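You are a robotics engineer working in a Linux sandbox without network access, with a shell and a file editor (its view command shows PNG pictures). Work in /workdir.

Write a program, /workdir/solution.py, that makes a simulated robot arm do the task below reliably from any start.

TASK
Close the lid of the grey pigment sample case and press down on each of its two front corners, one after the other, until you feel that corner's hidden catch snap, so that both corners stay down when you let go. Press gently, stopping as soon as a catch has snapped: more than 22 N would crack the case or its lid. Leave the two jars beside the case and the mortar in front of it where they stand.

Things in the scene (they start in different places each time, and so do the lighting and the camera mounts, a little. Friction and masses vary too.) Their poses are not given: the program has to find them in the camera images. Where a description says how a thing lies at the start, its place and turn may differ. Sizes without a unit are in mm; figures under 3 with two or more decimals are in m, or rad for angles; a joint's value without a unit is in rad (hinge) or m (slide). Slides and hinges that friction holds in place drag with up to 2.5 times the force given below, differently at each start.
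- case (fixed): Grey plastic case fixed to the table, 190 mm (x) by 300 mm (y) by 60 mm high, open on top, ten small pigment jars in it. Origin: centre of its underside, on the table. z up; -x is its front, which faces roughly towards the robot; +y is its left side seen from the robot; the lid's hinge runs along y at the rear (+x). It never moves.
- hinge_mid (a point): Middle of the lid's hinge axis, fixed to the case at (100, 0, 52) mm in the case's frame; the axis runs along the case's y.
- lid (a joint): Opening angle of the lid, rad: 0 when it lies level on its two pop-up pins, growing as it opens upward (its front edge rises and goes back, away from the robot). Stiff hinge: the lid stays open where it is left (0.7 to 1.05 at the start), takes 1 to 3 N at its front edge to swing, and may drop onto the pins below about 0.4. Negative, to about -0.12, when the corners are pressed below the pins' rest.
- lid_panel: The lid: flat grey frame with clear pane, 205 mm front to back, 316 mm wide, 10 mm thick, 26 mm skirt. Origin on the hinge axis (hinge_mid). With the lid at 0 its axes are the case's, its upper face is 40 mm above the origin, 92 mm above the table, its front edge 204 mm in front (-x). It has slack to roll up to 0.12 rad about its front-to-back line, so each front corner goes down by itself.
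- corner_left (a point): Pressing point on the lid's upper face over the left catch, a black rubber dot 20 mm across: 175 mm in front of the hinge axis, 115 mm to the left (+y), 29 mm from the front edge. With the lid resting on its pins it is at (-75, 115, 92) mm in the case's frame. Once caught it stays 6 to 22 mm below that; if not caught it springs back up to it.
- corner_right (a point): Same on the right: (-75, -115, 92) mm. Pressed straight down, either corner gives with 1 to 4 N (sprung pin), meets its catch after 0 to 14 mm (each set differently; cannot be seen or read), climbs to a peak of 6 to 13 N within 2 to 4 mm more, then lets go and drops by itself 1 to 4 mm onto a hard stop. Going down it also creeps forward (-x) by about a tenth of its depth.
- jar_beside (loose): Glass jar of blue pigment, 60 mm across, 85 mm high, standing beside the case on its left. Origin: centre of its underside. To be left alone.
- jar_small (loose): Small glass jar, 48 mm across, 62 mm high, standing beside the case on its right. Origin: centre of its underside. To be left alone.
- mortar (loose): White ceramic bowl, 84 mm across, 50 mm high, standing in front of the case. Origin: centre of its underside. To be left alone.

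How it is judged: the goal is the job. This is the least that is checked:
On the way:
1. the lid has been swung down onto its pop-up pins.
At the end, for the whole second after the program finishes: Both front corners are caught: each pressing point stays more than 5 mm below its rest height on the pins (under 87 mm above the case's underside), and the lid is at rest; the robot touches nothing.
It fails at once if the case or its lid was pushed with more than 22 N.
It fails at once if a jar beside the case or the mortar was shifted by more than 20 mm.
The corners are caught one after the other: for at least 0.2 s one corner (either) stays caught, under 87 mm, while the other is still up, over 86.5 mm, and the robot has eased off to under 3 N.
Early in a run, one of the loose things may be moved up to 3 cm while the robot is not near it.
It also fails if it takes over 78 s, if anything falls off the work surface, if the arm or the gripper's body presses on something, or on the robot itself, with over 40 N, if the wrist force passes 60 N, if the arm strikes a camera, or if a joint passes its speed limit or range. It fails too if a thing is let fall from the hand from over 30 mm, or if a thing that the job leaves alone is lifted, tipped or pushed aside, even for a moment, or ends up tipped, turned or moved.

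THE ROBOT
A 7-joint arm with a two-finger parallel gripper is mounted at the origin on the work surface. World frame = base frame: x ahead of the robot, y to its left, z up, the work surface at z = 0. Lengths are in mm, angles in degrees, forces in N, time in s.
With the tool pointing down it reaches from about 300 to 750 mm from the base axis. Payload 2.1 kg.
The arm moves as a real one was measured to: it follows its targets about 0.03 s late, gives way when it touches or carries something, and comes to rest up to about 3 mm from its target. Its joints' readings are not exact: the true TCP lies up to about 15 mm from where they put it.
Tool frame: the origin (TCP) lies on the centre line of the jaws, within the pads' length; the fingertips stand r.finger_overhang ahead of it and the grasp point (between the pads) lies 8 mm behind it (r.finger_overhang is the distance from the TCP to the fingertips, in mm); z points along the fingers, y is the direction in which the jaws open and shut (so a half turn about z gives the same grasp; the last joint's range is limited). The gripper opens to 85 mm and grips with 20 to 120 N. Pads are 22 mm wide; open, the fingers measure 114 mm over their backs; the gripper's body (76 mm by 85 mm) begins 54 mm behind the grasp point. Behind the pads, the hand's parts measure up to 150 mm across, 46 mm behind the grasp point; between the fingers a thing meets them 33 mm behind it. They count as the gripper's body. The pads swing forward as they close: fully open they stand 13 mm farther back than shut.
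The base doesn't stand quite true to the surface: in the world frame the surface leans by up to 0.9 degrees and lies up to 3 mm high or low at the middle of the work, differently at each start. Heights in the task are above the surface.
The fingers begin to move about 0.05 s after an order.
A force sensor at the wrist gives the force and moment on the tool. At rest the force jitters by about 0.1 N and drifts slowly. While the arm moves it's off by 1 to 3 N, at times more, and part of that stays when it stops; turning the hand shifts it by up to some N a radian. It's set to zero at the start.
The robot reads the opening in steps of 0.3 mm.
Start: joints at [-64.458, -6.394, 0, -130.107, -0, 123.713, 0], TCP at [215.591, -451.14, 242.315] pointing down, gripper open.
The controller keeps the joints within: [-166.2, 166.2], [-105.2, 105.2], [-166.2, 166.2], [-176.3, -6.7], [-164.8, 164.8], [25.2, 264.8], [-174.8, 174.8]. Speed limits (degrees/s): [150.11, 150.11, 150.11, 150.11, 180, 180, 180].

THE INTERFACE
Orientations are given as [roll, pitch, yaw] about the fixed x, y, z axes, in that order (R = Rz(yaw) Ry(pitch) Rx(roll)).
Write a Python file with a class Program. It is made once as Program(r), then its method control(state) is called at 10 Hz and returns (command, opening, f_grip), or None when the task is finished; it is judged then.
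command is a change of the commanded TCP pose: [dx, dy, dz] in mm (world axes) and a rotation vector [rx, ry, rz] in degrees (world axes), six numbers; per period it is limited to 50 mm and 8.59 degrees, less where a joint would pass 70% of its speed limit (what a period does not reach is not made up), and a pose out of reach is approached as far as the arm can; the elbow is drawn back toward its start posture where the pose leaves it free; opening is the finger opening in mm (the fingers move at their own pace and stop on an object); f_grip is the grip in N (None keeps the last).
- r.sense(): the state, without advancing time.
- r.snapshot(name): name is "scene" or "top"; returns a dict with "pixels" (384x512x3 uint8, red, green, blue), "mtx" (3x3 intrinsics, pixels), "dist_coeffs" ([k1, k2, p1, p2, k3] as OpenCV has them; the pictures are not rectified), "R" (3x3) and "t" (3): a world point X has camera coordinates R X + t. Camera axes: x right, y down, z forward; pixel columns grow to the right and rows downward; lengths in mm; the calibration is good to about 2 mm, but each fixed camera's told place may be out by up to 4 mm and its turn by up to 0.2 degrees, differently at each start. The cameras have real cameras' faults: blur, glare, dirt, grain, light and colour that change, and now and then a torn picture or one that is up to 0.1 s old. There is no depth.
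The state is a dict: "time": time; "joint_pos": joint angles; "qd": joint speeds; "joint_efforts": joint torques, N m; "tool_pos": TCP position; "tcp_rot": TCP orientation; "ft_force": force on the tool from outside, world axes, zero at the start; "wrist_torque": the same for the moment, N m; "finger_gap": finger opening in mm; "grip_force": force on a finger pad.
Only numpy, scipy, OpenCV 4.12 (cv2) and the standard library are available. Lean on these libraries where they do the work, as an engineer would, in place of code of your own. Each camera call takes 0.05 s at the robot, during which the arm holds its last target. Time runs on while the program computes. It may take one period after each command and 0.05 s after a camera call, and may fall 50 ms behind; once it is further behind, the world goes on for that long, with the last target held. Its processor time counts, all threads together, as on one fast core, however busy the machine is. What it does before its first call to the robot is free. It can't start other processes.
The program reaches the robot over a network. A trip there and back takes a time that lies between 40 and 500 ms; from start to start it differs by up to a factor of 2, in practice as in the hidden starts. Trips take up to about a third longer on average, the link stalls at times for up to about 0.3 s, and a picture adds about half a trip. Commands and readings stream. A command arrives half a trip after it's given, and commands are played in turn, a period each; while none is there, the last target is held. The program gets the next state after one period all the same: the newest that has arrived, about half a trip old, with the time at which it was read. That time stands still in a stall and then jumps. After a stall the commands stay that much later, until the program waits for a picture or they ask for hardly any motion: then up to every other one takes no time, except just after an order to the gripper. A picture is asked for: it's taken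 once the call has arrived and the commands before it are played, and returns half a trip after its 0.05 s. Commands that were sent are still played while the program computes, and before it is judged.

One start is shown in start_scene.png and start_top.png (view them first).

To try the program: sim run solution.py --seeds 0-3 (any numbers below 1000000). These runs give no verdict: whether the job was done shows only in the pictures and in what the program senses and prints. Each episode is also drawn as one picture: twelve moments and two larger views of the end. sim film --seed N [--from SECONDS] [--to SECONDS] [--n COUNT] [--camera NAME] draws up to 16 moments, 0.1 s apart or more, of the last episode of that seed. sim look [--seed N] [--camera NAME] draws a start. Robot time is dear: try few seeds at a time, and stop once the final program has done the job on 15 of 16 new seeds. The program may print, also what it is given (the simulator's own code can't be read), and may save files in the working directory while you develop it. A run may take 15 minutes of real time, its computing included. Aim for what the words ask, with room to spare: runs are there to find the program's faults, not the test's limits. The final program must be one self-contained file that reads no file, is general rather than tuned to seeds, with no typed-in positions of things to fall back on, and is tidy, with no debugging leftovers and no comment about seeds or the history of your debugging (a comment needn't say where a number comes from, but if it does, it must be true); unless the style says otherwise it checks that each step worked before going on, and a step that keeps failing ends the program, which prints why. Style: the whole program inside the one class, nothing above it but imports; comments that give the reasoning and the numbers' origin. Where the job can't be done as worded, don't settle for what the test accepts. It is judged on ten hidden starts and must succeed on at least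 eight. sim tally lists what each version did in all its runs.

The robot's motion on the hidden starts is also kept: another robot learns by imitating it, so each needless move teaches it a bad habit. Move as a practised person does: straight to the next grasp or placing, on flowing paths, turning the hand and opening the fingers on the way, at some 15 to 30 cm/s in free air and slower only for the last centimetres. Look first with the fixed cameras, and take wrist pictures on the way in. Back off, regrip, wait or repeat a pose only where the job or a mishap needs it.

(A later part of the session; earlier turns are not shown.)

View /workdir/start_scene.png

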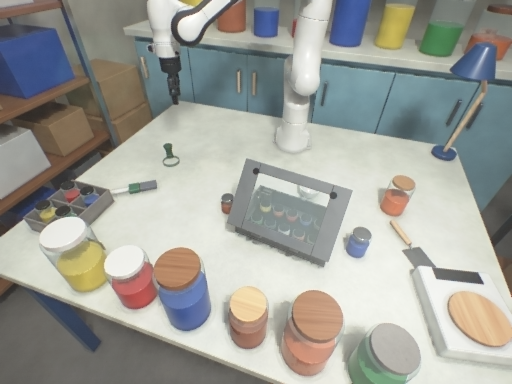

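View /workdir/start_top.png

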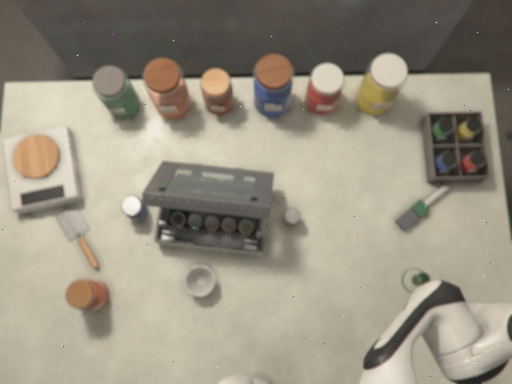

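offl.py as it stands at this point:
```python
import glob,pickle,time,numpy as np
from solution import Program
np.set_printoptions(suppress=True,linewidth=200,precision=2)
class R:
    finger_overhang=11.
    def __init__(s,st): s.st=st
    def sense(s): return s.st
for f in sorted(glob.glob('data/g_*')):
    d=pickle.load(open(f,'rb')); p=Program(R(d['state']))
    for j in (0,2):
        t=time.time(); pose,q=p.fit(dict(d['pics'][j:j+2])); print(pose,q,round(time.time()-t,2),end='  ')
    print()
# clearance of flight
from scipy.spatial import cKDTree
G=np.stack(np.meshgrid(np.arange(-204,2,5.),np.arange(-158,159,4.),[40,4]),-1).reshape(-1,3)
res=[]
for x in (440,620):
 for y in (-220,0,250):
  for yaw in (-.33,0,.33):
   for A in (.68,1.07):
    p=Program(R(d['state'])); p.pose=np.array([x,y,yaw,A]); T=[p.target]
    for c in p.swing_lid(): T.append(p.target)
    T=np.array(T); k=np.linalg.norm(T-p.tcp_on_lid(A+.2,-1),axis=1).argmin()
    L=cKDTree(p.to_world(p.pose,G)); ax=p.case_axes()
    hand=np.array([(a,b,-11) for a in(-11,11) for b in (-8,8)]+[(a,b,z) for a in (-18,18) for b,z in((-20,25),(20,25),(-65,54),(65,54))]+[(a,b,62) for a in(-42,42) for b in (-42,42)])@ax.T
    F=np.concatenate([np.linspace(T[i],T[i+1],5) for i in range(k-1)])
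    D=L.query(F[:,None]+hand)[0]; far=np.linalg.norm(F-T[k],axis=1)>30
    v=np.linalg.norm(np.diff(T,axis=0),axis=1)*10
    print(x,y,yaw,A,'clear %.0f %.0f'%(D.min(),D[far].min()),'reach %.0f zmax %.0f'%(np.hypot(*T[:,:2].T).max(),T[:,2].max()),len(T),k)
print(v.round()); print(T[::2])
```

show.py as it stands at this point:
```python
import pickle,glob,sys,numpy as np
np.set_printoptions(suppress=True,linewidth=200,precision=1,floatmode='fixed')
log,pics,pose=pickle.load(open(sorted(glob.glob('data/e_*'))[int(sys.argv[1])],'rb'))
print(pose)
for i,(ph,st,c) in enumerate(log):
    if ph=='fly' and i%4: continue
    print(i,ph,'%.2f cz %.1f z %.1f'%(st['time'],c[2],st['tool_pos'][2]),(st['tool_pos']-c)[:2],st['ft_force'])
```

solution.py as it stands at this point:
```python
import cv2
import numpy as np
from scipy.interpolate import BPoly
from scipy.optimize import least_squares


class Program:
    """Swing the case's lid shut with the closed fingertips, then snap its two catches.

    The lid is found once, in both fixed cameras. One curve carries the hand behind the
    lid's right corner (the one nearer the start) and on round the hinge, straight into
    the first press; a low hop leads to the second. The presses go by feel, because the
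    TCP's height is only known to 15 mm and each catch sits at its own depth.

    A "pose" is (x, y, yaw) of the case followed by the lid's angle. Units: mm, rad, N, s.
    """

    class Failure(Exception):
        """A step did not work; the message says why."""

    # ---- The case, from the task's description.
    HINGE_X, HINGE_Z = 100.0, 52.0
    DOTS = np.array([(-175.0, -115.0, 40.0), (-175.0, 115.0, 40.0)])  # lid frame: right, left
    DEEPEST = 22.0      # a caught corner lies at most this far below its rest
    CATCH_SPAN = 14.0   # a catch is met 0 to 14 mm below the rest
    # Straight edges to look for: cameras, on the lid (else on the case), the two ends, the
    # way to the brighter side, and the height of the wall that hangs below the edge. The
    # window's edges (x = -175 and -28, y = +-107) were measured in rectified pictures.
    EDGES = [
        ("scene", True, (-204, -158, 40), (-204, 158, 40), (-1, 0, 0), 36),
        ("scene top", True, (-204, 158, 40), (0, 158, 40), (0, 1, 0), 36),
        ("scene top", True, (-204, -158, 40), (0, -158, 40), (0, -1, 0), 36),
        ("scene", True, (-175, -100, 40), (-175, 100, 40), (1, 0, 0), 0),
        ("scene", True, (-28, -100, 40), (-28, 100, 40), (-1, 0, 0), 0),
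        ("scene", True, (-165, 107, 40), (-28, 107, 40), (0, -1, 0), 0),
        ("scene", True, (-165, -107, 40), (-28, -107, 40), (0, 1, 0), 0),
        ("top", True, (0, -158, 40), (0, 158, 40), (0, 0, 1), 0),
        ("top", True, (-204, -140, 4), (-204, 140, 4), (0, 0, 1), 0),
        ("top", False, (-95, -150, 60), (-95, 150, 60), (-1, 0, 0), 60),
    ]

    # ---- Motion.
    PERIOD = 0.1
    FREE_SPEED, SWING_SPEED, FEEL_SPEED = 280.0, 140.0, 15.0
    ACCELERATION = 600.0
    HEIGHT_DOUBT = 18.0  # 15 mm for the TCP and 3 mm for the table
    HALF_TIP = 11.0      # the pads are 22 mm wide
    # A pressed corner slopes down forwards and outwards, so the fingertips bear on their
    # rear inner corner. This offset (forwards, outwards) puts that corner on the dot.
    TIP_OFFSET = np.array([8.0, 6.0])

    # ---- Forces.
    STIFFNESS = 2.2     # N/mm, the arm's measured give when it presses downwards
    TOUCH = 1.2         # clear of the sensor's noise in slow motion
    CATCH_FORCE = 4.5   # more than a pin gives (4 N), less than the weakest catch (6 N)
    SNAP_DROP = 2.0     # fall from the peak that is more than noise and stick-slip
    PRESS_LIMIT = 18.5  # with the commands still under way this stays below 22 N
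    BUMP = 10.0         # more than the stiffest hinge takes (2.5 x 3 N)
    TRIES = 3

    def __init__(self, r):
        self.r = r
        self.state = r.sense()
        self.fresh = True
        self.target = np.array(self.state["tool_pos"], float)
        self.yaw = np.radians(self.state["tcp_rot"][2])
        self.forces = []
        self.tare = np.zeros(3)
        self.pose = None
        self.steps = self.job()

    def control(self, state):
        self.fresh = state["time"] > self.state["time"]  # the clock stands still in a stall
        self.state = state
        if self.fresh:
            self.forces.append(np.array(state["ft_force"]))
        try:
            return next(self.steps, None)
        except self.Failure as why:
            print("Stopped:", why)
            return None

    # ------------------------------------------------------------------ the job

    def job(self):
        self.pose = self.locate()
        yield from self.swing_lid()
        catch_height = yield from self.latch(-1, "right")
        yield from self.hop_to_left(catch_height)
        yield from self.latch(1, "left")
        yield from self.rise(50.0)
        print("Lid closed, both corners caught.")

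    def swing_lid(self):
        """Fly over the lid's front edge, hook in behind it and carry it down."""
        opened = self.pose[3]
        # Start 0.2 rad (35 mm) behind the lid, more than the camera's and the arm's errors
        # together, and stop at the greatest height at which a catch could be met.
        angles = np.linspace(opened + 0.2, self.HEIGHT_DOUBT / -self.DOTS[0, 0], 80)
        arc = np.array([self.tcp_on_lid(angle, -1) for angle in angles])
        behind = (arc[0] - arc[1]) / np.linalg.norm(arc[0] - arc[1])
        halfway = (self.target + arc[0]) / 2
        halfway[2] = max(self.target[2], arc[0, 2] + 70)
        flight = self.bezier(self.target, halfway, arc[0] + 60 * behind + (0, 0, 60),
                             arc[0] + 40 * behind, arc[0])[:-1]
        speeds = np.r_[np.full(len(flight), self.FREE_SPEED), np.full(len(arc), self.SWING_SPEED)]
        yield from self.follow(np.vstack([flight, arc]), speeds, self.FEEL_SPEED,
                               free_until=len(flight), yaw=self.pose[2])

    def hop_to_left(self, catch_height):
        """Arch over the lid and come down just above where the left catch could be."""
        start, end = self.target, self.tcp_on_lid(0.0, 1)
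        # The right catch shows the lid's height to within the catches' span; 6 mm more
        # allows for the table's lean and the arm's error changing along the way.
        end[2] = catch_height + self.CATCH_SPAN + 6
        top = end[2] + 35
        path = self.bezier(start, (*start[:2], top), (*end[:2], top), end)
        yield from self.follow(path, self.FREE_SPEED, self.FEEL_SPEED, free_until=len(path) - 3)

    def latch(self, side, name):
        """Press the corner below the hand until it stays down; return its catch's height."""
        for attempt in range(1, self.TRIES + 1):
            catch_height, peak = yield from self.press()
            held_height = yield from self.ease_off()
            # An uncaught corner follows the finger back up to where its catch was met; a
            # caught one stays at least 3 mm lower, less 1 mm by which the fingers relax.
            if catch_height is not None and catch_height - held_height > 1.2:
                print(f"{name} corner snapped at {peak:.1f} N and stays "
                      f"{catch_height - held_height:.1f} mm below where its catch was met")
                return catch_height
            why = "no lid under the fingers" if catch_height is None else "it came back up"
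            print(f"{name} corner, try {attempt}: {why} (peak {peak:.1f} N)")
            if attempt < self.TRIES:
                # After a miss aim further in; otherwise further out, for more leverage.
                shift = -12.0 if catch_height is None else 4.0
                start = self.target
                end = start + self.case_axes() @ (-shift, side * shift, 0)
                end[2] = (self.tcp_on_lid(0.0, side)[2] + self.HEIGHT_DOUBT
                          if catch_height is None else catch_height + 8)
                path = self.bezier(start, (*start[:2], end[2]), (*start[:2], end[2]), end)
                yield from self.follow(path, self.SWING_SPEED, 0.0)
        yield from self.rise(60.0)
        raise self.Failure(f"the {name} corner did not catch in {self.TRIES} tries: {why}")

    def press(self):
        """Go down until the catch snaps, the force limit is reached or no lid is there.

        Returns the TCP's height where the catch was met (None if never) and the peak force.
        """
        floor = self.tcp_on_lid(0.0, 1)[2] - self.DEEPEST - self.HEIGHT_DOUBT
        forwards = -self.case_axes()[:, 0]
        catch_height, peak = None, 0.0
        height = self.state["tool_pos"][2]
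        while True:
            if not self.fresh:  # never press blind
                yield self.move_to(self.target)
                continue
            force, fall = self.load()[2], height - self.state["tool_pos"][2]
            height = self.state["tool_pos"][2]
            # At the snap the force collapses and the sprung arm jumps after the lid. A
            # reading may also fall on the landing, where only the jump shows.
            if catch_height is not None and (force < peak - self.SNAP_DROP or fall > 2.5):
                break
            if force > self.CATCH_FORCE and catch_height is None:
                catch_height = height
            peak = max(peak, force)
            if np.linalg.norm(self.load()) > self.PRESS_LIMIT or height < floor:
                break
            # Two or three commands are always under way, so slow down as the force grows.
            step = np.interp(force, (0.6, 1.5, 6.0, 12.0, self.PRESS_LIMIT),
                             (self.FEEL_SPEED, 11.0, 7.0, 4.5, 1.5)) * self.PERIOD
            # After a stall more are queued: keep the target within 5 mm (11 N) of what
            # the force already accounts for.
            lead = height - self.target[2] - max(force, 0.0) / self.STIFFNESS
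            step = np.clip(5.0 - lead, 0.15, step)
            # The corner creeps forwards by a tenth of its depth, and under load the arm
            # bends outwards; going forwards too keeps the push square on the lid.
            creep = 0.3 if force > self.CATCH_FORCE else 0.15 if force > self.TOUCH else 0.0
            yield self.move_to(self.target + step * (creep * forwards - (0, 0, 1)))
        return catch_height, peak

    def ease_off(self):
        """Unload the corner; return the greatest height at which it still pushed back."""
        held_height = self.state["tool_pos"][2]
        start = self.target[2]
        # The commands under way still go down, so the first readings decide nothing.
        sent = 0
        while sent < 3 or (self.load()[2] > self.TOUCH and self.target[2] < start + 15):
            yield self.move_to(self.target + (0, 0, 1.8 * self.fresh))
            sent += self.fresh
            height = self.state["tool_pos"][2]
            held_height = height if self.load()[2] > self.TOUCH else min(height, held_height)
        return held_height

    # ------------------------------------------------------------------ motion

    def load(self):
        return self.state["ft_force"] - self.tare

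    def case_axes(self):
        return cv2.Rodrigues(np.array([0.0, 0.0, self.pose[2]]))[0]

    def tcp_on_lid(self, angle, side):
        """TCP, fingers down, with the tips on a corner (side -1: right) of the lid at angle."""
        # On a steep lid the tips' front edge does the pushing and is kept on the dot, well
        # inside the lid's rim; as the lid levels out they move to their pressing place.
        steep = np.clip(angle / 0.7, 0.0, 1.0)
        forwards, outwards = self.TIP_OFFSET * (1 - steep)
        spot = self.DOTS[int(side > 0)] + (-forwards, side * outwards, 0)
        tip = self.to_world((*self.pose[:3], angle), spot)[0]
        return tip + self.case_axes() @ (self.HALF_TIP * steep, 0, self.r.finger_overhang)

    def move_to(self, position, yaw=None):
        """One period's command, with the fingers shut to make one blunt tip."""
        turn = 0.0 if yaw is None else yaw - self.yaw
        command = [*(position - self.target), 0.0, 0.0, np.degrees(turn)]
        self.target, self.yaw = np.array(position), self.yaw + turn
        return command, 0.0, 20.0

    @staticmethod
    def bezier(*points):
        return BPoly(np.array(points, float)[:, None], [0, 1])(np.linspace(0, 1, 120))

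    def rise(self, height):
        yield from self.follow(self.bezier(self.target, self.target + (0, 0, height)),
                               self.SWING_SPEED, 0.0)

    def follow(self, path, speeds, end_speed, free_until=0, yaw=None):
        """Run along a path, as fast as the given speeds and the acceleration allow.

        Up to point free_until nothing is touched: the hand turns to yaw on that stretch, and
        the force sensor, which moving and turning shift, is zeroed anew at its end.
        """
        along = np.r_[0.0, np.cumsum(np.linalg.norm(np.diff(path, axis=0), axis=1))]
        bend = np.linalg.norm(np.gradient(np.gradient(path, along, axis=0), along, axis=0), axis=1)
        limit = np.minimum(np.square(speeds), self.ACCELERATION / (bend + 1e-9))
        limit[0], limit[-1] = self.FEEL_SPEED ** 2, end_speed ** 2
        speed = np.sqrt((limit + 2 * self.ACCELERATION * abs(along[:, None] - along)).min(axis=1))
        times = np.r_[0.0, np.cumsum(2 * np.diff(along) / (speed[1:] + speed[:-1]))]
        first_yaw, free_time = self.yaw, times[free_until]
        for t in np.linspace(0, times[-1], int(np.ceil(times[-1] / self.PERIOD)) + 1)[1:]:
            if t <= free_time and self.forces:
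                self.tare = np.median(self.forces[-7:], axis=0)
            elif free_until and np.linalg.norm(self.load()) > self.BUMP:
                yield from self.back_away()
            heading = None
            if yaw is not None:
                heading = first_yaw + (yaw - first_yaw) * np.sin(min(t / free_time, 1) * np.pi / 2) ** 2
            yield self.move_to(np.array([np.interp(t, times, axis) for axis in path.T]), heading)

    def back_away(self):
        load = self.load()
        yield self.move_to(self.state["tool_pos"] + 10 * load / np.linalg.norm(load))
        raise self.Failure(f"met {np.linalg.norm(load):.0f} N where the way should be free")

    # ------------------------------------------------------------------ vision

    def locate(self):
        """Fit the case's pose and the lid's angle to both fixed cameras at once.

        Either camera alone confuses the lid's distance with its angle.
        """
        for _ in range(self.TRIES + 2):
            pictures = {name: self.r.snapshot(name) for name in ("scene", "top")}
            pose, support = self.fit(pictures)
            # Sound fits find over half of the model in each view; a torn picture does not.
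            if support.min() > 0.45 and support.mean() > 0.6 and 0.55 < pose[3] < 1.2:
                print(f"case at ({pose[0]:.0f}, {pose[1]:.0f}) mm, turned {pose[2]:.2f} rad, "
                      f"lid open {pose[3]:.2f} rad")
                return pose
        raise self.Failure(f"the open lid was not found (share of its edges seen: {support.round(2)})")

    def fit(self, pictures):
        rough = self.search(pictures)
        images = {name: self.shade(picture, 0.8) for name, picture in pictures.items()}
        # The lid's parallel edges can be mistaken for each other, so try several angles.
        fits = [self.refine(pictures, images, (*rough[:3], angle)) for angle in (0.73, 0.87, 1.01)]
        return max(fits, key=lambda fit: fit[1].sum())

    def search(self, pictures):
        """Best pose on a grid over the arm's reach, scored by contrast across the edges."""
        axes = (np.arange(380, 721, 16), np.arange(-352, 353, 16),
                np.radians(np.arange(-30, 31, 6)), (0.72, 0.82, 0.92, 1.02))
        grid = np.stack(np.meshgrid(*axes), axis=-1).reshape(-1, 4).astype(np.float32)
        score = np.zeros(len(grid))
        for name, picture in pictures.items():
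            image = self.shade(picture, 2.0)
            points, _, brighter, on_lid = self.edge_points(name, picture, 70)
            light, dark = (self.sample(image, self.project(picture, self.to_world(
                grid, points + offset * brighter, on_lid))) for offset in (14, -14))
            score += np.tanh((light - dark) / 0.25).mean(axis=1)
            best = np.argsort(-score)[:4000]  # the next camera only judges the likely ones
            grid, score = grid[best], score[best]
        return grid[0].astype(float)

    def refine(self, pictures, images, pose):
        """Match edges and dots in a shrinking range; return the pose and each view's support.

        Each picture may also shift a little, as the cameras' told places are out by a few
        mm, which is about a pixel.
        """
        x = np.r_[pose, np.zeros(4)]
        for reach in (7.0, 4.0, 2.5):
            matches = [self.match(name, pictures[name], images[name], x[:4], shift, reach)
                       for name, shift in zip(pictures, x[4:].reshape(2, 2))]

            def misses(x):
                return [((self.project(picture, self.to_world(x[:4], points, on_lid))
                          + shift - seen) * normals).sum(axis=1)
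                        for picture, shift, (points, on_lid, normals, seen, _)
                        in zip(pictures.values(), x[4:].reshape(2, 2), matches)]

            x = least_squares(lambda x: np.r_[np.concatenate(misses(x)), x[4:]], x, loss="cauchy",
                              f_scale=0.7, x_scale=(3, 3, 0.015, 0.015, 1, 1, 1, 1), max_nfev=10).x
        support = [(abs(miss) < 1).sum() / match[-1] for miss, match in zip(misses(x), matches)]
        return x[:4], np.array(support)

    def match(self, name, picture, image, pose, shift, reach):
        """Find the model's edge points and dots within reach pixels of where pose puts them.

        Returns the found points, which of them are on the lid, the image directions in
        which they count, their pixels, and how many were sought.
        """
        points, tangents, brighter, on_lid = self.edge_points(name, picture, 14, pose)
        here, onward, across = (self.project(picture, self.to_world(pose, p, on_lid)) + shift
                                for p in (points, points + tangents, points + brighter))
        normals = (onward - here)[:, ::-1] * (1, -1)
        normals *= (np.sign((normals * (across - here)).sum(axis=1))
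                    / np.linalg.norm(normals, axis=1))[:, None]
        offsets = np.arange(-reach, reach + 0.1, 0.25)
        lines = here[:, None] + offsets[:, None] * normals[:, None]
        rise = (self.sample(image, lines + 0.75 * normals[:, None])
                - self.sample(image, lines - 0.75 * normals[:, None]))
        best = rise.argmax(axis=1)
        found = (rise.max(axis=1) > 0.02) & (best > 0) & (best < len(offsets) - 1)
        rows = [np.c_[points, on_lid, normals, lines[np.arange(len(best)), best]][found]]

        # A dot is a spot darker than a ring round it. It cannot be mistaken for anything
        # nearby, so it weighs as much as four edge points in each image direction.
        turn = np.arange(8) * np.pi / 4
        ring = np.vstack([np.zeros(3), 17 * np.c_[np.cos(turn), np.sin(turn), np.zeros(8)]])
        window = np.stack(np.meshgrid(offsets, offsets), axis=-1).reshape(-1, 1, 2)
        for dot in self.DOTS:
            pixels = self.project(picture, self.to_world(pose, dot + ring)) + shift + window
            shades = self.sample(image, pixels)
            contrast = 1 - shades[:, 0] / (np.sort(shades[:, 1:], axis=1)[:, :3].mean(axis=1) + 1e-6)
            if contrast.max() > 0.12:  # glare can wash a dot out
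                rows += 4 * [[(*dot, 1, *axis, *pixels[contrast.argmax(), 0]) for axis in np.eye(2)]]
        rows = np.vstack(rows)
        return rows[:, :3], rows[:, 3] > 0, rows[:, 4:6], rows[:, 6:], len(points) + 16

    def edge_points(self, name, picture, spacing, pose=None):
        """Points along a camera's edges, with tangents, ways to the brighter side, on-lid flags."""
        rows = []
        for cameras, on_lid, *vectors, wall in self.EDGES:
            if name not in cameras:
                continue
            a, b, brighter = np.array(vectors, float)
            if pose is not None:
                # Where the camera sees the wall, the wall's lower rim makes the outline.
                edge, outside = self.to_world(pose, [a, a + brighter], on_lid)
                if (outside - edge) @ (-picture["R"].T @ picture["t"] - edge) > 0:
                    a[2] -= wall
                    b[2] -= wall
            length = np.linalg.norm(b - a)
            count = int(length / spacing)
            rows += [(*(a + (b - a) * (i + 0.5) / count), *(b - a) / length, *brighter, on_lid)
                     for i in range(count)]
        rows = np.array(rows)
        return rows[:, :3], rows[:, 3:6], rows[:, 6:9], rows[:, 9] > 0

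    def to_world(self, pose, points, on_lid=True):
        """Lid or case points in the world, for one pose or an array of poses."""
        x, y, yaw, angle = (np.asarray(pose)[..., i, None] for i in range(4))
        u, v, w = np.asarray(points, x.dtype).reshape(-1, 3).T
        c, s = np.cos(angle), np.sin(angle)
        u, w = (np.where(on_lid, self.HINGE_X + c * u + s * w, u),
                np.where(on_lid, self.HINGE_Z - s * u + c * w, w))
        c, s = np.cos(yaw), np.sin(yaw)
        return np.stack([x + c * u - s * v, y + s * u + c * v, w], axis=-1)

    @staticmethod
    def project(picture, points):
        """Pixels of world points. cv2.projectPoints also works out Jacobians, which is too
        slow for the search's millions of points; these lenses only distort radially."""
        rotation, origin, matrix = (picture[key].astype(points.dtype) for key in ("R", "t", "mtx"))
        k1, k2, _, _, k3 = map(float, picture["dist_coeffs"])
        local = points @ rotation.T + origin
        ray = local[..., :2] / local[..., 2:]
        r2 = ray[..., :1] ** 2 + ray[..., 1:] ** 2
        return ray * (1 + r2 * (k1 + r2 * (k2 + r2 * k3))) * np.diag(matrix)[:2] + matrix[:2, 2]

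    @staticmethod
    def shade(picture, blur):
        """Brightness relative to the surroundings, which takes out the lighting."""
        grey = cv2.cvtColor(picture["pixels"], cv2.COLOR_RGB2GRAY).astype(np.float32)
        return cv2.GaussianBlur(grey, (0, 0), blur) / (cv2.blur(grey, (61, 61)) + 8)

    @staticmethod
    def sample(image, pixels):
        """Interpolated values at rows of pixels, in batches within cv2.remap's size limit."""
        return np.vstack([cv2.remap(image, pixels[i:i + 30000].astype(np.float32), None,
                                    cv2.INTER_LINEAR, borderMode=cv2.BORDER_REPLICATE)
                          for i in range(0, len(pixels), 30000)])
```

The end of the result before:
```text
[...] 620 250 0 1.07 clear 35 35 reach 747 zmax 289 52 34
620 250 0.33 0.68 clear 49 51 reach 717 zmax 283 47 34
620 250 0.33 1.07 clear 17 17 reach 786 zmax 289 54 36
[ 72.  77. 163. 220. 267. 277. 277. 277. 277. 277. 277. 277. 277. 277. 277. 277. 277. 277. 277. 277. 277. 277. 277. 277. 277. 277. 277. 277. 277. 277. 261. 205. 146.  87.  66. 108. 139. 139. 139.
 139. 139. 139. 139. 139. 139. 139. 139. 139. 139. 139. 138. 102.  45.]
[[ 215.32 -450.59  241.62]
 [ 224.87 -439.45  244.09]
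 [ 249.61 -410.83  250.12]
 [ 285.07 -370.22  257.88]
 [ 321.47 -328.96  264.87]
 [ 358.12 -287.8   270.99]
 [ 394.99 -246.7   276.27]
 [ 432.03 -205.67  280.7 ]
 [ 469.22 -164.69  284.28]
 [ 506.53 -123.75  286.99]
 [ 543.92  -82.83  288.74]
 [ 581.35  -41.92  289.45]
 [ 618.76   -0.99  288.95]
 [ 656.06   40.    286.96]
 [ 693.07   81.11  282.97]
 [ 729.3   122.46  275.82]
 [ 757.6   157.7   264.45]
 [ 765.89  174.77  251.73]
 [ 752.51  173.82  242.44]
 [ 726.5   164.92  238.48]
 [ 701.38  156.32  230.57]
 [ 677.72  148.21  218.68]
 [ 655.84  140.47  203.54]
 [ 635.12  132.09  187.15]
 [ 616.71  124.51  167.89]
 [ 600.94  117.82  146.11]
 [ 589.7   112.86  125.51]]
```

```bash
cd /workdir; python3 - <<'E'
s=open('solution.py').read()
def rep(a,b):
    global s
    assert s.count(a)==1,a
    s=s.replace(a,b)
rep('''            x = least_squares(lambda x: np.r_[np.concatenate(misses(x)), x[4:]], x, loss="cauchy",
                              f_scale=0.7, x_scale=(3, 3, 0.015, 0.015, 1, 1, 1, 1), max_nfev=10).x
''','''            def residuals(x):
                # Cauchy loss against false matches; the shifts keep their full square cost.
                miss = np.concatenate(misses(x)) / 0.7
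                return np.r_[0.7 * np.sign(miss) * np.sqrt(np.log1p(miss ** 2)), x[4:]]

            x = least_squares(residuals, x, x_scale=(3, 3, 0.015, 0.015, 1, 1, 1, 1), max_nfev=10).x
''')
rep('''        yield from self.swing_lid()
        catch_height = yield from self.latch(-1, "right")
        yield from self.hop_to_left(catch_height)
        yield from self.latch(1, "left")
''','''        side = self.first_side()
        yield from self.swing_lid(side)
        catch_height = yield from self.latch(side)
        yield from self.hop(-side, catch_height)
        yield from self.latch(-side)
''')
rep('''    def swing_lid(self):
''','''    def first_side(self):
        """The right corner (-1) is nearer the start; take the left if it is easier to reach."""
        right, left = (np.hypot(*self.tcp_on_lid(self.pose[3] + self.LEAD_IN, side)[:2])
                       for side in (-1, 1))
        return 1 if right > max(left, self.EASY_REACH) else -1

    def swing_lid(self, side):
''')
rep('''        opened = self.pose[3]
        # Start 0.2 rad (35 mm) behind the lid, more than the camera's and the arm's errors
        # together, and stop at the greatest height at which a catch could be met.
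        angles = np.linspace(opened + 0.2, self.HEIGHT_DOUBT / -self.DOTS[0, 0], 80)
        arc = np.array([self.tcp_on_lid(angle, -1) for angle in angles])
''','''        # The swing ends at the greatest height at which a catch could be met.
        angles = np.linspace(self.pose[3] + self.LEAD_IN, self.HEIGHT_DOUBT / -self.DOTS[0, 0], 80)
        arc = np.array([self.tcp_on_lid(angle, side) for angle in angles])
''')
rep('''arc[0, 2] + 70)
        flight = self.bezier(self.target, halfway, arc[0] + 60 * behind + (0, 0, 60),
                             arc[0] + 40 * behind, arc[0])[:-1]''','''arc[0, 2] + 90)
        flight = self.bezier(self.target, halfway, arc[0] + 40 * behind + (0, 0, 125),
                             arc[0] + 35 * behind, arc[0])[:-1]''')
rep('''    def hop_to_left(self, catch_height):
        """Arch over the lid and come down just above where the left catch could be."""
        start, end = self.target, self.tcp_on_lid(0.0, 1)
        # The right catch''','''    def hop(self, side, catch_height):
        """Arch over the lid and come down just above where the other catch could be."""
        start, end = self.target, self.tcp_on_lid(0.0, side)
        # The first catch''')
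rep('''    def latch(self, side, name):
        """Press the corner below the hand until it stays down; return its catch's height."""
''','''    def latch(self, side):
        """Press the corner below the hand until it stays down; return its catch's height."""
        name = "left" if side > 0 else "right"
''')
rep('''    HALF_TIP =''','''    EASY_REACH = 710.0   # leaves room for the curve behind the lid within the 750 mm reach
    LEAD_IN = 0.13       # the swing starts this far (23 mm) behind the lid, clear of all errors
    HALF_TIP =''')
rep('''behind the
    lid's right corner (the one nearer the start) and on round the hinge, straight into
    the first press; a low hop leads to the second. The presses go by feel, because the
    TCP's height is only known to 15 mm and each catch sits at its own depth.''','''behind one
    of its corners and on round the hinge, straight into the first press; a low hop leads to
    the second. The presses go by feel, because the TCP's height is only known to 15 mm and
    each catch sits at its own depth.''')
open('solution.py','w').write(s)
E
sed -i 's/T=\[p.target\]/T=[p.target]; sd=p.first_side()/; s/p.swing_lid()/p.swing_lid(sd)/; s/A+.2,-1/A+.13,sd/; s/print(x,y,yaw,A,/print(x,y,yaw,A,sd,/; s/(440,620)/(440,560,620)/; s/for y in (-220,0,250)/for y in (-200,-80,250)/; s/(.68,1.07)/(.7,1.05)/; s/(-.33,0,.33)/(-.3,.3)/' offl.py; OMP_NUM_THREADS=1 python3 offl.py
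```

```text
[559.26  -2.5   -0.25   0.66] [0.77 0.67] 0.41  [559.23  -2.47  -0.25   0.66] [0.71 0.66] 0.39  
[482.7  146.01   0.2    0.94] [0.91 0.92] 0.38  [482.1  146.22   0.2    0.94] [0.94 0.92] 0.4  
[601.83  23.66  -0.04   0.87] [0.93 0.81] 0.41  [601.78  23.9   -0.04   0.87] [0.95 0.79] 0.42  
[510.38 122.68  -0.11   0.83] [0.92 0.68] 0.44  [510.42 122.99  -0.11   0.84] [0.95 0.68] 0.4  
[565.23 130.14   0.01   0.97] [0.81 0.64] 0.43  [565.04 130.5    0.01   0.97] [0.79 0.64] 0.41  
[481.44   8.23   0.05   0.92] [0.71 0.77] 0.43  [481.53   8.27   0.05   0.92] [0.72 0.76] 0.36  
[512.85  25.61  -0.07   0.86] [0.95 0.73] 0.47  [513.    25.04  -0.07   0.86] [0.96 0.76] 0.4  
[583.37 104.6   -0.15   0.72] [0.73 0.61] 0.41  [583.73 104.84  -0.16   0.71] [0.73 0.59] 0.39  
[580.55  93.44   0.04   0.79] [0.93 0.87] 0.44  [580.82  93.59   0.04   0.79] [0.94 0.86] 0.37  
[456.21 232.89   0.17   0.76] [0.95 0.72] 0.43  [456.14 232.9    0.18   0.76] [0.95 0.75] 0.38  
[ 558.39 -156.38   -0.22    1.03] [0.75 1.  ] 0.45  [ 558.46 -156.74   -0.21    1.03] [0.73 0.91] 0.44  
[ 490.42 -158.43    0.14    0.92] [0.86 0.7 ] 0.42  [ 486.15 -159.24    0.14    0.95] [0.87 0.79] 0.37  
[470.09 143.24  -0.19   0.96] [0.94 0.67] 0.46  [469.77 143.34  -0.19   0.96] [0.91 0.7 ] 0.49  
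[521.39  42.04  -0.28   0.98] [0.86 0.92] 0.48  [521.32  41.6   -0.28   0.98] [0.85 0.93] 0.43  
440 -200 -0.3 0.7 -1 clear 32 52 reach 548 zmax 306 29 17
440 -200 -0.3 1.05 -1 clear 37 51 reach 605 zmax 317 35 18
440 -200 0.3 0.7 -1 clear 34 51 reach 590 zmax 306 31 19
440 -200 0.3 1.05 -1 clear 35 48 reach 632 zmax 318 38 21
440 -80 -0.3 0.7 -1 clear 33 52 reach 499 zmax 306 31 19
440 -80 -0.3 1.05 -1 clear 35 51 reach 548 zmax 318 37 20
440 -80 0.3 0.7 -1 clear 30 49 reach 540 zmax 306 34 22
440 -80 0.3 1.05 -1 clear 35 46 reach 589 zmax 318 40 23
440 250 -0.3 0.7 -1 clear 34 52 reach 499 zmax 306 40 28
440 250 -0.3 1.05 -1 clear 37 53 reach 510 zmax 318 45 28
440 250 0.3 0.7 -1 clear 33 51 reach 528 zmax 306 42 30
440 250 0.3 1.05 -1 clear 33 42 reach 589 zmax 318 49 32
560 -200 -0.3 0.7 -1 clear 34 52 reach 646 zmax 306 32 20
560 -200 -0.3 1.05 -1 clear 34 49 reach 705 zmax 318 39 22
560 -200 0.3 0.7 -1 clear 31 50 reach 695 zmax 306 35 23
560 -200 0.3 1.05 1 clear 33 43 reach 621 zmax 318 44 27
560 -80 -0.3 0.7 -1 clear 33 54 reach 596 zmax 306 34 22
560 -80 -0.3 1.05 -1 clear 36 51 reach 656 zmax 318 40 23
560 -80 0.3 0.7 -1 clear 31 51 reach 652 zmax 306 37 25
560 -80 0.3 1.05 -1 clear 36 42 reach 704 zmax 318 43 26
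560 250 -0.3 0.7 -1 clear 33 54 reach 573 zmax 306 42 30
560 250 -0.3 1.05 -1 clear 34 50 reach 626 zmax 318 48 31
560 250 0.3 0.7 -1 clear 31 49 reach 643 zmax 306 45 33
560 250 0.3 1.05 -1 clear 34 38 reach 704 zmax 318 51 34
620 -200 -0.3 0.7 -1 clear 33 53 reach 698 zmax 306 34 22
620 -200 -0.3 1.05 1 clear 34 47 reach 754 zmax 318 46 29
620 -200 0.3 0.7 1 clear 30 50 reach 624 zmax 306 39 27
620 -200 0.3 1.05 1 clear 35 41 reach 680 zmax 318 45 28
620 -80 -0.3 0.7 -1 clear 31 51 reach 652 zmax 306 36 24
620 -80 -0.3 1.05 -1 clear 35 48 reach 712 zmax 318 42 25
620 -80 0.3 0.7 -1 clear 33 50 reach 710 zmax 306 38 26
620 -80 0.3 1.05 1 clear 34 39 reach 679 zmax 318 48 31
620 250 -0.3 0.7 -1 clear 34 53 reach 632 zmax 306 43 31
620 250 -0.3 1.05 -1 clear 35 50 reach 685 zmax 318 49 32
620 250 0.3 0.7 -1 clear 31 49 reach 702 zmax 306 46 34
620 250 0.3 1.05 -1 clear 35 37 reach 762 zmax 318 52 35
[ 72.  79. 165. 222. 271. 279. 279. 279. 279. 279. 279. 279. 279. 279. 279. 279. 279. 279. 279. 279. 279. 279. 279. 279. 279. 279. 279. 279. 279. 279. 246. 186. 133. 103.  93. 110. 139. 139. 139.
 139. 139. 139. 139. 139. 139. 139. 139. 139. 139. 104.  46.]
[[ 215.32 -450.59  241.62]
 [ 224.81 -439.3   244.84]
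 [ 249.21 -410.44  252.84]
 [ 284.16 -369.41  263.64]
 [ 319.9  -327.8   273.85]
 [ 355.88 -286.21  283.26]
 [ 392.07 -244.62  291.81]
 [ 428.47 -203.02  299.43]
 [ 465.05 -161.41  305.99]
 [ 501.79 -119.77  311.35]
 [ 538.68  -78.09  315.29]
 [ 575.66  -36.38  317.52]
 [ 612.66    5.37  317.57]
 [ 649.55   47.12  314.68]
 [ 685.97   88.74  307.45]
 [ 720.68  129.66  292.62]
 [ 742.13  158.54  269.23]
 [ 741.77  166.55  247.86]
 [ 725.09  162.13  238.75]
 [ 699.54  154.23  230.97]
 [ 675.43  146.77  219.15]
 [ 653.15  139.67  203.96]
 [ 632.03  131.86  187.54]
 [ 613.22  124.77  168.22]
 [ 597.13  118.51  146.34]
 [ 585.61  113.84  125.53]]
```

```bash
cd /workdir; python3 - <<'E'
s=open('solution.py').read()
a='''                miss = np.concatenate(misses(x)) / 0.7
                return np.r_[0.7 * np.sign(miss) * np.sqrt(np.log1p(miss ** 2)), x[4:]]
'''
b='''                miss, scale = np.concatenate(misses(x)), 0.35 * reach
                return np.r_[scale * np.sign(miss) * np.sqrt(np.log1p((miss / scale) ** 2)), x[4:]]
'''
assert a in s
open('solution.py','w').write(s.replace(a,b))
E
OMP_NUM_THREADS=1 python3 offl.py | head -14
cat > wrap.txt <<'E'

import pickle, time
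_P = Program
class Program(_P):
    def __init__(s, r):
        s.log=[]; s.pics=None
        super().__init__(r)
    def fit(s,p):
        s.pics=p; o=super().fit(p); print('fit',o[0].round(2),o[1].round(2)); return o
    def control(s, st):
        c = super().control(st)
        g=s.steps; n=[]
        while g is not None and g.gi_frame is not None: n.append(g.gi_code.co_name); g=g.gi_yieldfrom
        s.log.append(('/'.join(n[1:]), st, s.target.copy(), s.tare.copy()))
        if c is None:
            end={k:s.r.snapshot(k) for k in ('scene','top')}
            name='data/r_%d_%d.pkl'%tuple(s.pose[:2]) if s.pose is not None else 'data/r_fail%d.pkl'%time.time_ns()
            pickle.dump((s.log,s.pics,s.pose,end),open(name,'wb')); print(name)
        return c
E
cat solution.py wrap.txt > dev.py; sim run dev.py --seeds 0-3
cat > show.py <<'E'
import pickle,glob,sys,numpy as np
from scipy.spatial.transform import Rotation as Ro
np.set_printoptions(suppress=True,linewidth=200,precision=1,floatmode='fixed')
for f in sys.argv[2:]:
  log,pics,pose,end=pickle.load(open(f,'rb')); R=Ro.from_euler('z',-pose[2]).as_matrix()
  print(f)
  for i,(ph,st,c,t) in enumerate(log):
    F=R@(st['ft_force']-t)
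    if sys.argv[1]=='all' or ('latch' in ph and (F[2]>3.5 or 'ease' in ph)):
        print(i,ph[-9:],'%.2f cz %.1f z %.1f'%(st['time'],c[2],st['tool_pos'][2]),F)
E
```

```text
[548.74  -0.11  -0.26   0.74] [0.83 0.85] 0.41  [548.75   0.06  -0.26   0.74] [0.83 0.85] 0.35  
[482.76 145.96   0.2    0.93] [0.91 0.92] 0.36  [482.24 146.08   0.2    0.94] [0.95 0.91] 0.36  
[600.95  23.44  -0.04   0.87] [0.94 0.83] 0.37  [600.97  23.49  -0.04   0.87] [0.94 0.8 ] 0.37  
[510.04 122.63  -0.11   0.83] [0.92 0.68] 0.37  [507.33 122.96  -0.11   0.86] [0.95 0.66] 0.39  
[565.27 130.12   0.01   0.96] [0.81 0.62] 0.38  [564.51 130.14   0.01   0.97] [0.81 0.67] 0.38  
[481.4    8.15   0.05   0.92] [0.71 0.77] 0.37  [481.18   8.24   0.05   0.92] [0.75 0.76] 0.36  
[513.59  25.4   -0.07   0.85] [0.91 0.75] 0.39  [513.97  25.06  -0.07   0.85] [0.96 0.74] 0.38  
[584.07 104.66  -0.15   0.71] [0.74 0.6 ] 0.38  [584.01 104.83  -0.16   0.71] [0.76 0.55] 0.37  
[580.51  93.21   0.04   0.79] [0.94 0.87] 0.37  [580.56  93.64   0.04   0.79] [0.96 0.86] 0.36  
[457.01 233.01   0.17   0.75] [0.95 0.72] 0.39  [457.04 232.74   0.17   0.75] [0.95 0.74] 0.37  
[ 558.39 -156.71   -0.21    1.03] [0.72 0.93] 0.36  [ 558.59 -156.67   -0.22    1.03] [0.71 0.95] 0.37  
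[ 484.31 -159.19    0.14    0.96] [0.88 0.76] 0.38  [ 484.36 -159.61    0.13    0.96] [0.88 0.79] 0.36  
[470.03 143.29  -0.19   0.96] [0.94 0.65] 0.31  [469.9  143.25  -0.19   0.96] [0.9 0.7] 0.28  
[520.96  41.85  -0.28   0.98] [0.86 0.92] 0.28  [521.1   41.37  -0.28   0.98] [0.86 0.91] 0.34  
seed 0: ran (16.07 s, 0.16 s of it while the program computed)
  peaks (forces smoothed over 0.04 s; joint_speed as a share of its limit): {'wrist_N': 17.52, 'joint_speed': 0.21}
  printed:
    fit [4.8276e+02 1.4596e+02 2.0000e-01 9.3000e-01] [0.91 0.92]
    case at (483, 146) mm, turned 0.20 rad, lid open 0.93 rad
    right corner snapped at 12.7 N and stays 4.4 mm below where its catch was met
    left corner snapped at 17.6 N and stays 6.3 mm below where its catch was met
    Lid closed, both corners caught.
    data/r_482_145.pkl
seed 1: ran (13.55 s, 0.11 s of it while the program computed)
  peaks (forces smoothed over 0.04 s; joint_speed as a share of its limit): {'wrist_N': 13.17, 'joint_speed': 0.2}
  printed:
    fit [ 5.4874e+02 -1.1000e-01 -2.6000e-01  7.4000e-01] [0.83 0.85]
    case at (549, -0) mm, turned -0.26 rad, lid open 0.74 rad
    right corner snapped at 12.9 N and stays 5.7 mm below where its catch was met
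    left corner snapped at 12.7 N and stays 5.9 mm below where its catch was met
    Lid closed, both corners caught.
    data/r_548_0.pkl
seed 2: ran (20.77 s, 0.18 s of it while the program computed)
  peaks (forces smoothed over 0.04 s; joint_speed as a share of its limit): {'wrist_N': 18.7, 'joint_speed': 0.25}
  printed:
    fit [ 6.0095e+02  2.3440e+01 -4.0000e-02  8.7000e-01] [0.94 0.83]
    case at (601, 23) mm, turned -0.04 rad, lid open 0.87 rad
    right corner snapped at 16.0 N and stays 5.4 mm below where its catch was met
    left corner, try 1: it came back up (peak 18.5 N)
    left corner snapped at 18.4 N and stays 1.4 mm below where its catch was met
    Lid closed, both corners caught.
    data/r_600_23.pkl
seed 3: ran (15.24 s, 0.17 s of it while the program computed)
  peaks (forces smoothed over 0.04 s; joint_speed as a share of its limit): {'wrist_N': 16.2, 'joint_speed': 0.21}
  printed:
    fit [4.814e+02 8.150e+00 5.000e-02 9.200e-01] [0.71 0.77]
    case at (481, 8) mm, turned 0.05 rad, lid open 0.92 rad
    right corner snapped at 13.5 N and stays 6.0 mm below where its catch was met
    left corner snapped at 15.4 N and stays 5.3 mm below where its catch was met
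    Lid closed, both corners caught.
    data/r_481_8.pkl
seed 0 drawn, picture: /workdir/pics/film_20_0.png
seed 1 drawn, picture: /workdir/pics/film_20_1.png
seed 2 drawn, picture: /workdir/pics/film_20_2.png
seed 3 drawn, picture: /workdir/pics/film_20_3.png
4 run
```

```bash
cd /workdir; python3 show.py f data/r_600_23.pkl data/r_482_145.pkl data/r_481_8.pkl
```

```text
data/r_600_23.pkl
62 tch/press 6.59 cz 95.9 z 99.5 [-2.5 -0.9  4.2]
63 tch/press 6.69 cz 95.1 z 99.4 [-2.6 -0.9  4.8]
64 tch/press 6.78 cz 94.4 z 99.2 [-2.5 -0.9  6.2]
65 tch/press 6.89 cz 93.7 z 99.0 [-2.4 -0.7  7.4]
66 tch/press 6.99 cz 93.2 z 98.8 [-2.9 -0.7  9.0]
67 tch/press 7.09 cz 92.6 z 98.7 [-3.0 -0.7 10.0]
68 tch/press 7.19 cz 92.1 z 98.5 [-3.0 -0.6 11.0]
69 tch/press 7.29 cz 91.7 z 98.4 [-3.3 -0.6 11.7]
70 tch/press 7.39 cz 91.3 z 98.3 [-3.5 -0.5 12.7]
71 tch/press 7.49 cz 90.9 z 98.3 [-3.7 -0.3 13.7]
72 tch/press 7.59 cz 90.5 z 97.9 [-3.3 -0.7 14.1]
73 tch/press 7.68 cz 90.2 z 97.9 [-3.3 -0.7 14.0]
74 tch/press 7.79 cz 89.8 z 97.8 [-3.4 -0.4 14.5]
75 tch/press 7.88 cz 89.5 z 97.8 [-3.6 -0.6 15.3]
76 tch/press 7.99 cz 89.3 z 97.7 [-3.7 -0.5 16.0]
77 tch/press 8.09 cz 89.0 z 97.3 [-3.0 -0.6 14.8]
78 /ease_off 8.19 cz 90.8 z 92.9 [-5.9 -0.9 23.7]
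79 /ease_off 8.29 cz 92.6 z 93.5 [-2.2 -0.2  7.3]
80 /ease_off 8.39 cz 94.4 z 93.7 [-2.2 -0.2  5.7]
81 /ease_off 8.49 cz 96.2 z 94.0 [-1.3 -0.5  2.6]
113 tch/press 11.69 cz 96.7 z 101.1 [-0.7  0.2  5.0]
114 tch/press 11.79 cz 96.0 z 100.9 [-0.5  0.3  6.1]
115 tch/press 11.89 cz 95.4 z 100.7 [-0.5  0.2  7.1]
116 tch/press 11.99 cz 94.8 z 100.6 [-1.0 -0.0  9.0]
117 tch/press 12.09 cz 94.2 z 100.5 [-1.0 -0.1  9.8]
118 tch/press 12.19 cz 93.7 z 100.3 [-1.1 -0.1 10.9]
119 tch/press 12.29 cz 93.3 z 100.2 [-1.0 -0.1 11.3]
120 tch/press 12.39 cz 92.8 z 100.2 [-1.3 -0.3 12.6]
121 tch/press 12.49 cz 92.4 z 100.0 [-0.3 -0.1 11.0]
122 tch/press 12.59 cz 92.0 z 99.8 [-1.4 -0.5 13.6]
123 tch/press 12.69 cz 91.6 z 99.7 [-1.2 -0.4 14.1]
124 tch/press 12.79 cz 91.3 z 99.7 [-1.5 -0.5 15.0]
125 tch/press 12.88 cz 91.0 z 99.6 [-1.6 -0.5 15.7]
126 tch/press 12.99 cz 90.8 z 99.6 [-1.7 -0.7 16.4]
127 tch/press 13.09 cz 90.6 z 99.5 [-1.9 -0.6 16.9]
128 tch/press 13.19 cz 90.4 z 99.5 [-2.0 -0.9 17.4]
129 tch/press 13.29 cz 90.2 z 99.5 [-2.1 -0.7 18.1]
130 /ease_off 13.39 cz 92.0 z 99.5 [-2.2 -0.8 18.5]
131 /ease_off 13.48 cz 93.8 z 99.5 [-2.2 -1.0 18.2]
132 /ease_off 13.59 cz 95.6 z 99.7 [-2.0 -1.0 14.4]
133 /ease_off 13.69 cz 97.4 z 99.9 [-0.9 -0.5 11.2]
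134 /ease_off 13.78 cz 99.2 z 100.1 [ 0.0 -0.3  8.0]
135 /ease_off 13.89 cz 101.0 z 100.4 [1.1 0.0 4.5]
136 /ease_off 13.99 cz 102.8 z 100.7 [1.1 0.2 1.6]
148 tch/press 15.19 cz 97.3 z 100.9 [-1.4  0.2  3.6]
149 tch/press 15.29 cz 96.5 z 100.7 [-1.6 -0.1  5.0]
150 tch/press 15.39 cz 95.8 z 100.5 [-1.4 -0.1  6.0]
151 tch/press 15.48 cz 95.2 z 100.3 [-1.6 -0.2  7.7]
152 tch/press 15.58 cz 94.6 z 100.1 [-1.7 -0.1  8.3]
153 tch/press 15.69 cz 94.0 z 100.0 [-1.8 -0.2  9.4]
154 tch/press 15.79 cz 93.5 z 99.9 [-1.4 -0.0  9.0]
155 tch/press 15.89 cz 93.0 z 99.7 [-2.0 -0.2 11.4]
156 tch/press 15.98 cz 92.5 z 99.6 [-1.9 -0.2 11.9]
157 tch/press 16.09 cz 92.1 z 99.6 [-2.3 -0.3 13.2]
158 tch/press 16.19 cz 91.8 z 99.3 [-1.5 -0.2 13.2]
159 tch/press 16.29 cz 91.4 z 99.2 [-1.9 -0.6 13.9]
160 tch/press 16.39 cz 91.0 z 99.1 [-1.8 -0.7 14.4]
161 tch/press 16.49 cz 90.7 z 99.1 [-1.9 -0.7 15.2]
162 tch/press 16.59 cz 90.5 z 99.0 [-1.9 -0.7 15.8]
163 tch/press 16.69 cz 90.2 z 99.0 [-2.0 -0.9 16.3]
164 tch/press 16.79 cz 90.0 z 98.9 [-2.1 -0.9 16.8]
165 tch/press 16.79 cz 90.0 z 98.9 [-2.1 -0.9 16.8]
166 tch/press 16.99 cz 89.8 z 98.9 [-2.3 -1.0 17.2]
167 tch/press 17.09 cz 89.6 z 98.9 [-2.4 -1.0 17.6]
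168 tch/press 17.19 cz 89.4 z 98.9 [-2.4 -1.1 18.0]
169 tch/press 17.29 cz 89.2 z 98.3 [-2.2 -0.9 17.9]
170 tch/press 17.39 cz 89.0 z 98.3 [-2.1 -0.9 17.5]
171 tch/press 17.49 cz 88.8 z 98.3 [-2.1 -0.9 17.4]
172 tch/press 17.59 cz 88.6 z 98.2 [-1.8 -0.9 17.5]
173 tch/press 17.69 cz 88.5 z 98.2 [-2.0 -1.0 17.9]
174 /ease_off 17.79 cz 90.3 z 98.2 [-2.1 -1.0 18.4]
175 /ease_off 17.89 cz 92.1 z 98.2 [-2.1 -0.9 18.5]
176 /ease_off 17.99 cz 93.9 z 98.3 [-2.3 -1.0 16.6]
177 /ease_off 18.09 cz 95.7 z 98.5 [-1.7 -0.9 13.7]
178 /ease_off 18.19 cz 97.5 z 98.7 [-0.6 -0.5 10.3]
179 /ease_off 18.29 cz 99.3 z 99.0 [ 0.4 -0.1  6.9]
180 /ease_off 18.38 cz 101.1 z 99.2 [1.2 0.1 4.0]
data/r_482_145.pkl
69 tch/press 7.28 cz 92.7 z 96.6 [-3.3 -0.9  5.1]
70 tch/press 7.38 cz 92.0 z 96.4 [-3.2 -1.1  6.0]
71 tch/press 7.47 cz 91.3 z 96.1 [-3.4 -1.0  7.2]
72 tch/press 7.58 cz 90.8 z 96.0 [-3.7 -0.8  9.0]
73 tch/press 7.67 cz 90.2 z 95.7 [-4.0 -0.7 10.5]
74 tch/press 7.78 cz 89.8 z 95.7 [-3.9 -0.6 11.1]
75 tch/press 7.88 cz 89.3 z 95.3 [-4.2 -0.5 12.6]
76 tch/press 7.97 cz 88.9 z 95.3 [-4.1 -0.7 12.7]
77 tch/press 8.07 cz 88.5 z 95.0 [-3.4 -0.5 12.2]
78 /ease_off 8.18 cz 90.3 z 92.8 [-1.2 -0.5  3.6]
79 /ease_off 8.28 cz 92.1 z 91.1 [-4.7  0.1  8.9]
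80 /ease_off 8.38 cz 93.9 z 91.7 [-2.8 -1.0  3.8]
81 /ease_off 8.47 cz 95.7 z 92.2 [-2.0 -1.1  1.5]
114 tch/press 11.78 cz 94.7 z 99.3 [-0.1  0.6  5.1]
115 tch/press 11.88 cz 94.0 z 99.2 [-0.1  0.6  5.9]
116 tch/press 11.97 cz 93.3 z 99.0 [-0.0  0.4  7.3]
117 tch/press 12.07 cz 92.7 z 98.8 [-0.4  0.4  8.8]
118 tch/press 12.18 cz 92.1 z 98.7 [-0.1  0.4  8.7]
119 tch/press 12.28 cz 91.7 z 98.5 [-0.9  0.2 11.3]
120 tch/press 12.38 cz 91.2 z 98.4 [-0.7  0.3 11.4]
121 tch/press 12.47 cz 90.8 z 98.1 [-1.3  0.2 13.6]
122 tch/press 12.57 cz 90.4 z 98.1 [-0.9  0.2 13.6]
123 tch/press 12.68 cz 90.1 z 98.0 [-1.1  0.0 14.4]
124 tch/press 12.78 cz 89.8 z 98.0 [-1.2  0.0 15.3]
125 tch/press 12.88 cz 89.5 z 97.9 [-1.3 -0.0 16.0]
126 tch/press 12.97 cz 89.2 z 97.6 [-0.3 -0.1 15.0]
127 tch/press 13.07 cz 89.0 z 97.4 [-1.2 -0.3 16.7]
128 tch/press 13.18 cz 88.8 z 97.4 [-1.1 -0.1 16.9]
129 tch/press 13.28 cz 88.5 z 97.4 [-1.2 -0.2 17.1]
130 tch/press 13.38 cz 88.4 z 96.9 [-1.4 -0.0 17.6]
131 /ease_off 13.47 cz 90.2 z 93.3 [1.4 1.3 3.1]
132 /ease_off 13.57 cz 92.0 z 92.6 [-0.4 -0.1  6.2]
133 /ease_off 13.68 cz 93.8 z 92.7 [0.1 0.3 6.0]
134 /ease_off 13.78 cz 95.6 z 93.0 [0.8 0.6 2.1]
data/r_481_8.pkl
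59 tch/press 6.28 cz 97.0 z 100.5 [-3.1 -0.6  4.7]
60 tch/press 6.38 cz 96.3 z 100.3 [-3.2 -0.5  5.7]
61 tch/press 6.47 cz 95.7 z 100.1 [-3.3 -0.6  7.0]
62 tch/press 6.58 cz 95.1 z 99.8 [-3.5 -0.2  8.6]
63 tch/press 6.67 cz 94.5 z 99.7 [-3.5 -0.1  9.6]
64 tch/press 6.78 cz 94.0 z 99.4 [-3.8  0.1 11.1]
65 tch/press 6.88 cz 93.6 z 99.3 [-3.8 -0.0 11.3]
66 tch/press 6.97 cz 93.1 z 99.1 [-3.3 -0.0 10.9]
67 tch/press 7.08 cz 92.6 z 98.9 [-3.9 -0.1 12.8]
68 tch/press 7.17 cz 92.3 z 98.8 [-4.0 -0.1 13.5]
69 /ease_off 7.28 cz 94.1 z 98.4 [-3.2 -0.7 11.1]
70 /ease_off 7.32 cz 95.9 z 97.8 [-1.5 -1.6  4.6]
71 /ease_off 7.47 cz 97.7 z 94.5 [-3.0 -0.4  1.8]
113 tch/press 11.68 cz 85.4 z 89.9 [-0.9  0.5  5.4]
114 tch/press 11.78 cz 84.7 z 89.8 [-0.8  0.5  6.3]
115 tch/press 11.88 cz 84.1 z 89.6 [-1.4  0.4  8.6]
116 tch/press 11.97 cz 83.6 z 89.4 [-1.4  0.4  9.4]
117 tch/press 12.07 cz 83.1 z 89.3 [-1.6  0.2 10.7]
118 tch/press 12.18 cz 82.5 z 89.2 [-0.8  0.5 10.0]
119 tch/press 12.28 cz 82.1 z 88.9 [-2.0  0.1 13.1]
120 tch/press 12.38 cz 81.8 z 88.9 [-2.1  0.1 13.6]
121 tch/press 12.47 cz 81.4 z 88.8 [-2.3 -0.0 14.7]
122 tch/press 12.57 cz 81.1 z 88.8 [-2.2  0.1 15.4]
123 tch/press 12.68 cz 80.8 z 88.5 [-1.5  0.1 14.3]
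124 /ease_off 12.78 cz 82.6 z 85.3 [1.8 0.7 3.1]
125 /ease_off 12.88 cz 84.4 z 84.2 [-1.1 -0.3  7.2]
126 /ease_off 12.97 cz 86.2 z 84.6 [0.1 0.3 3.9]
```

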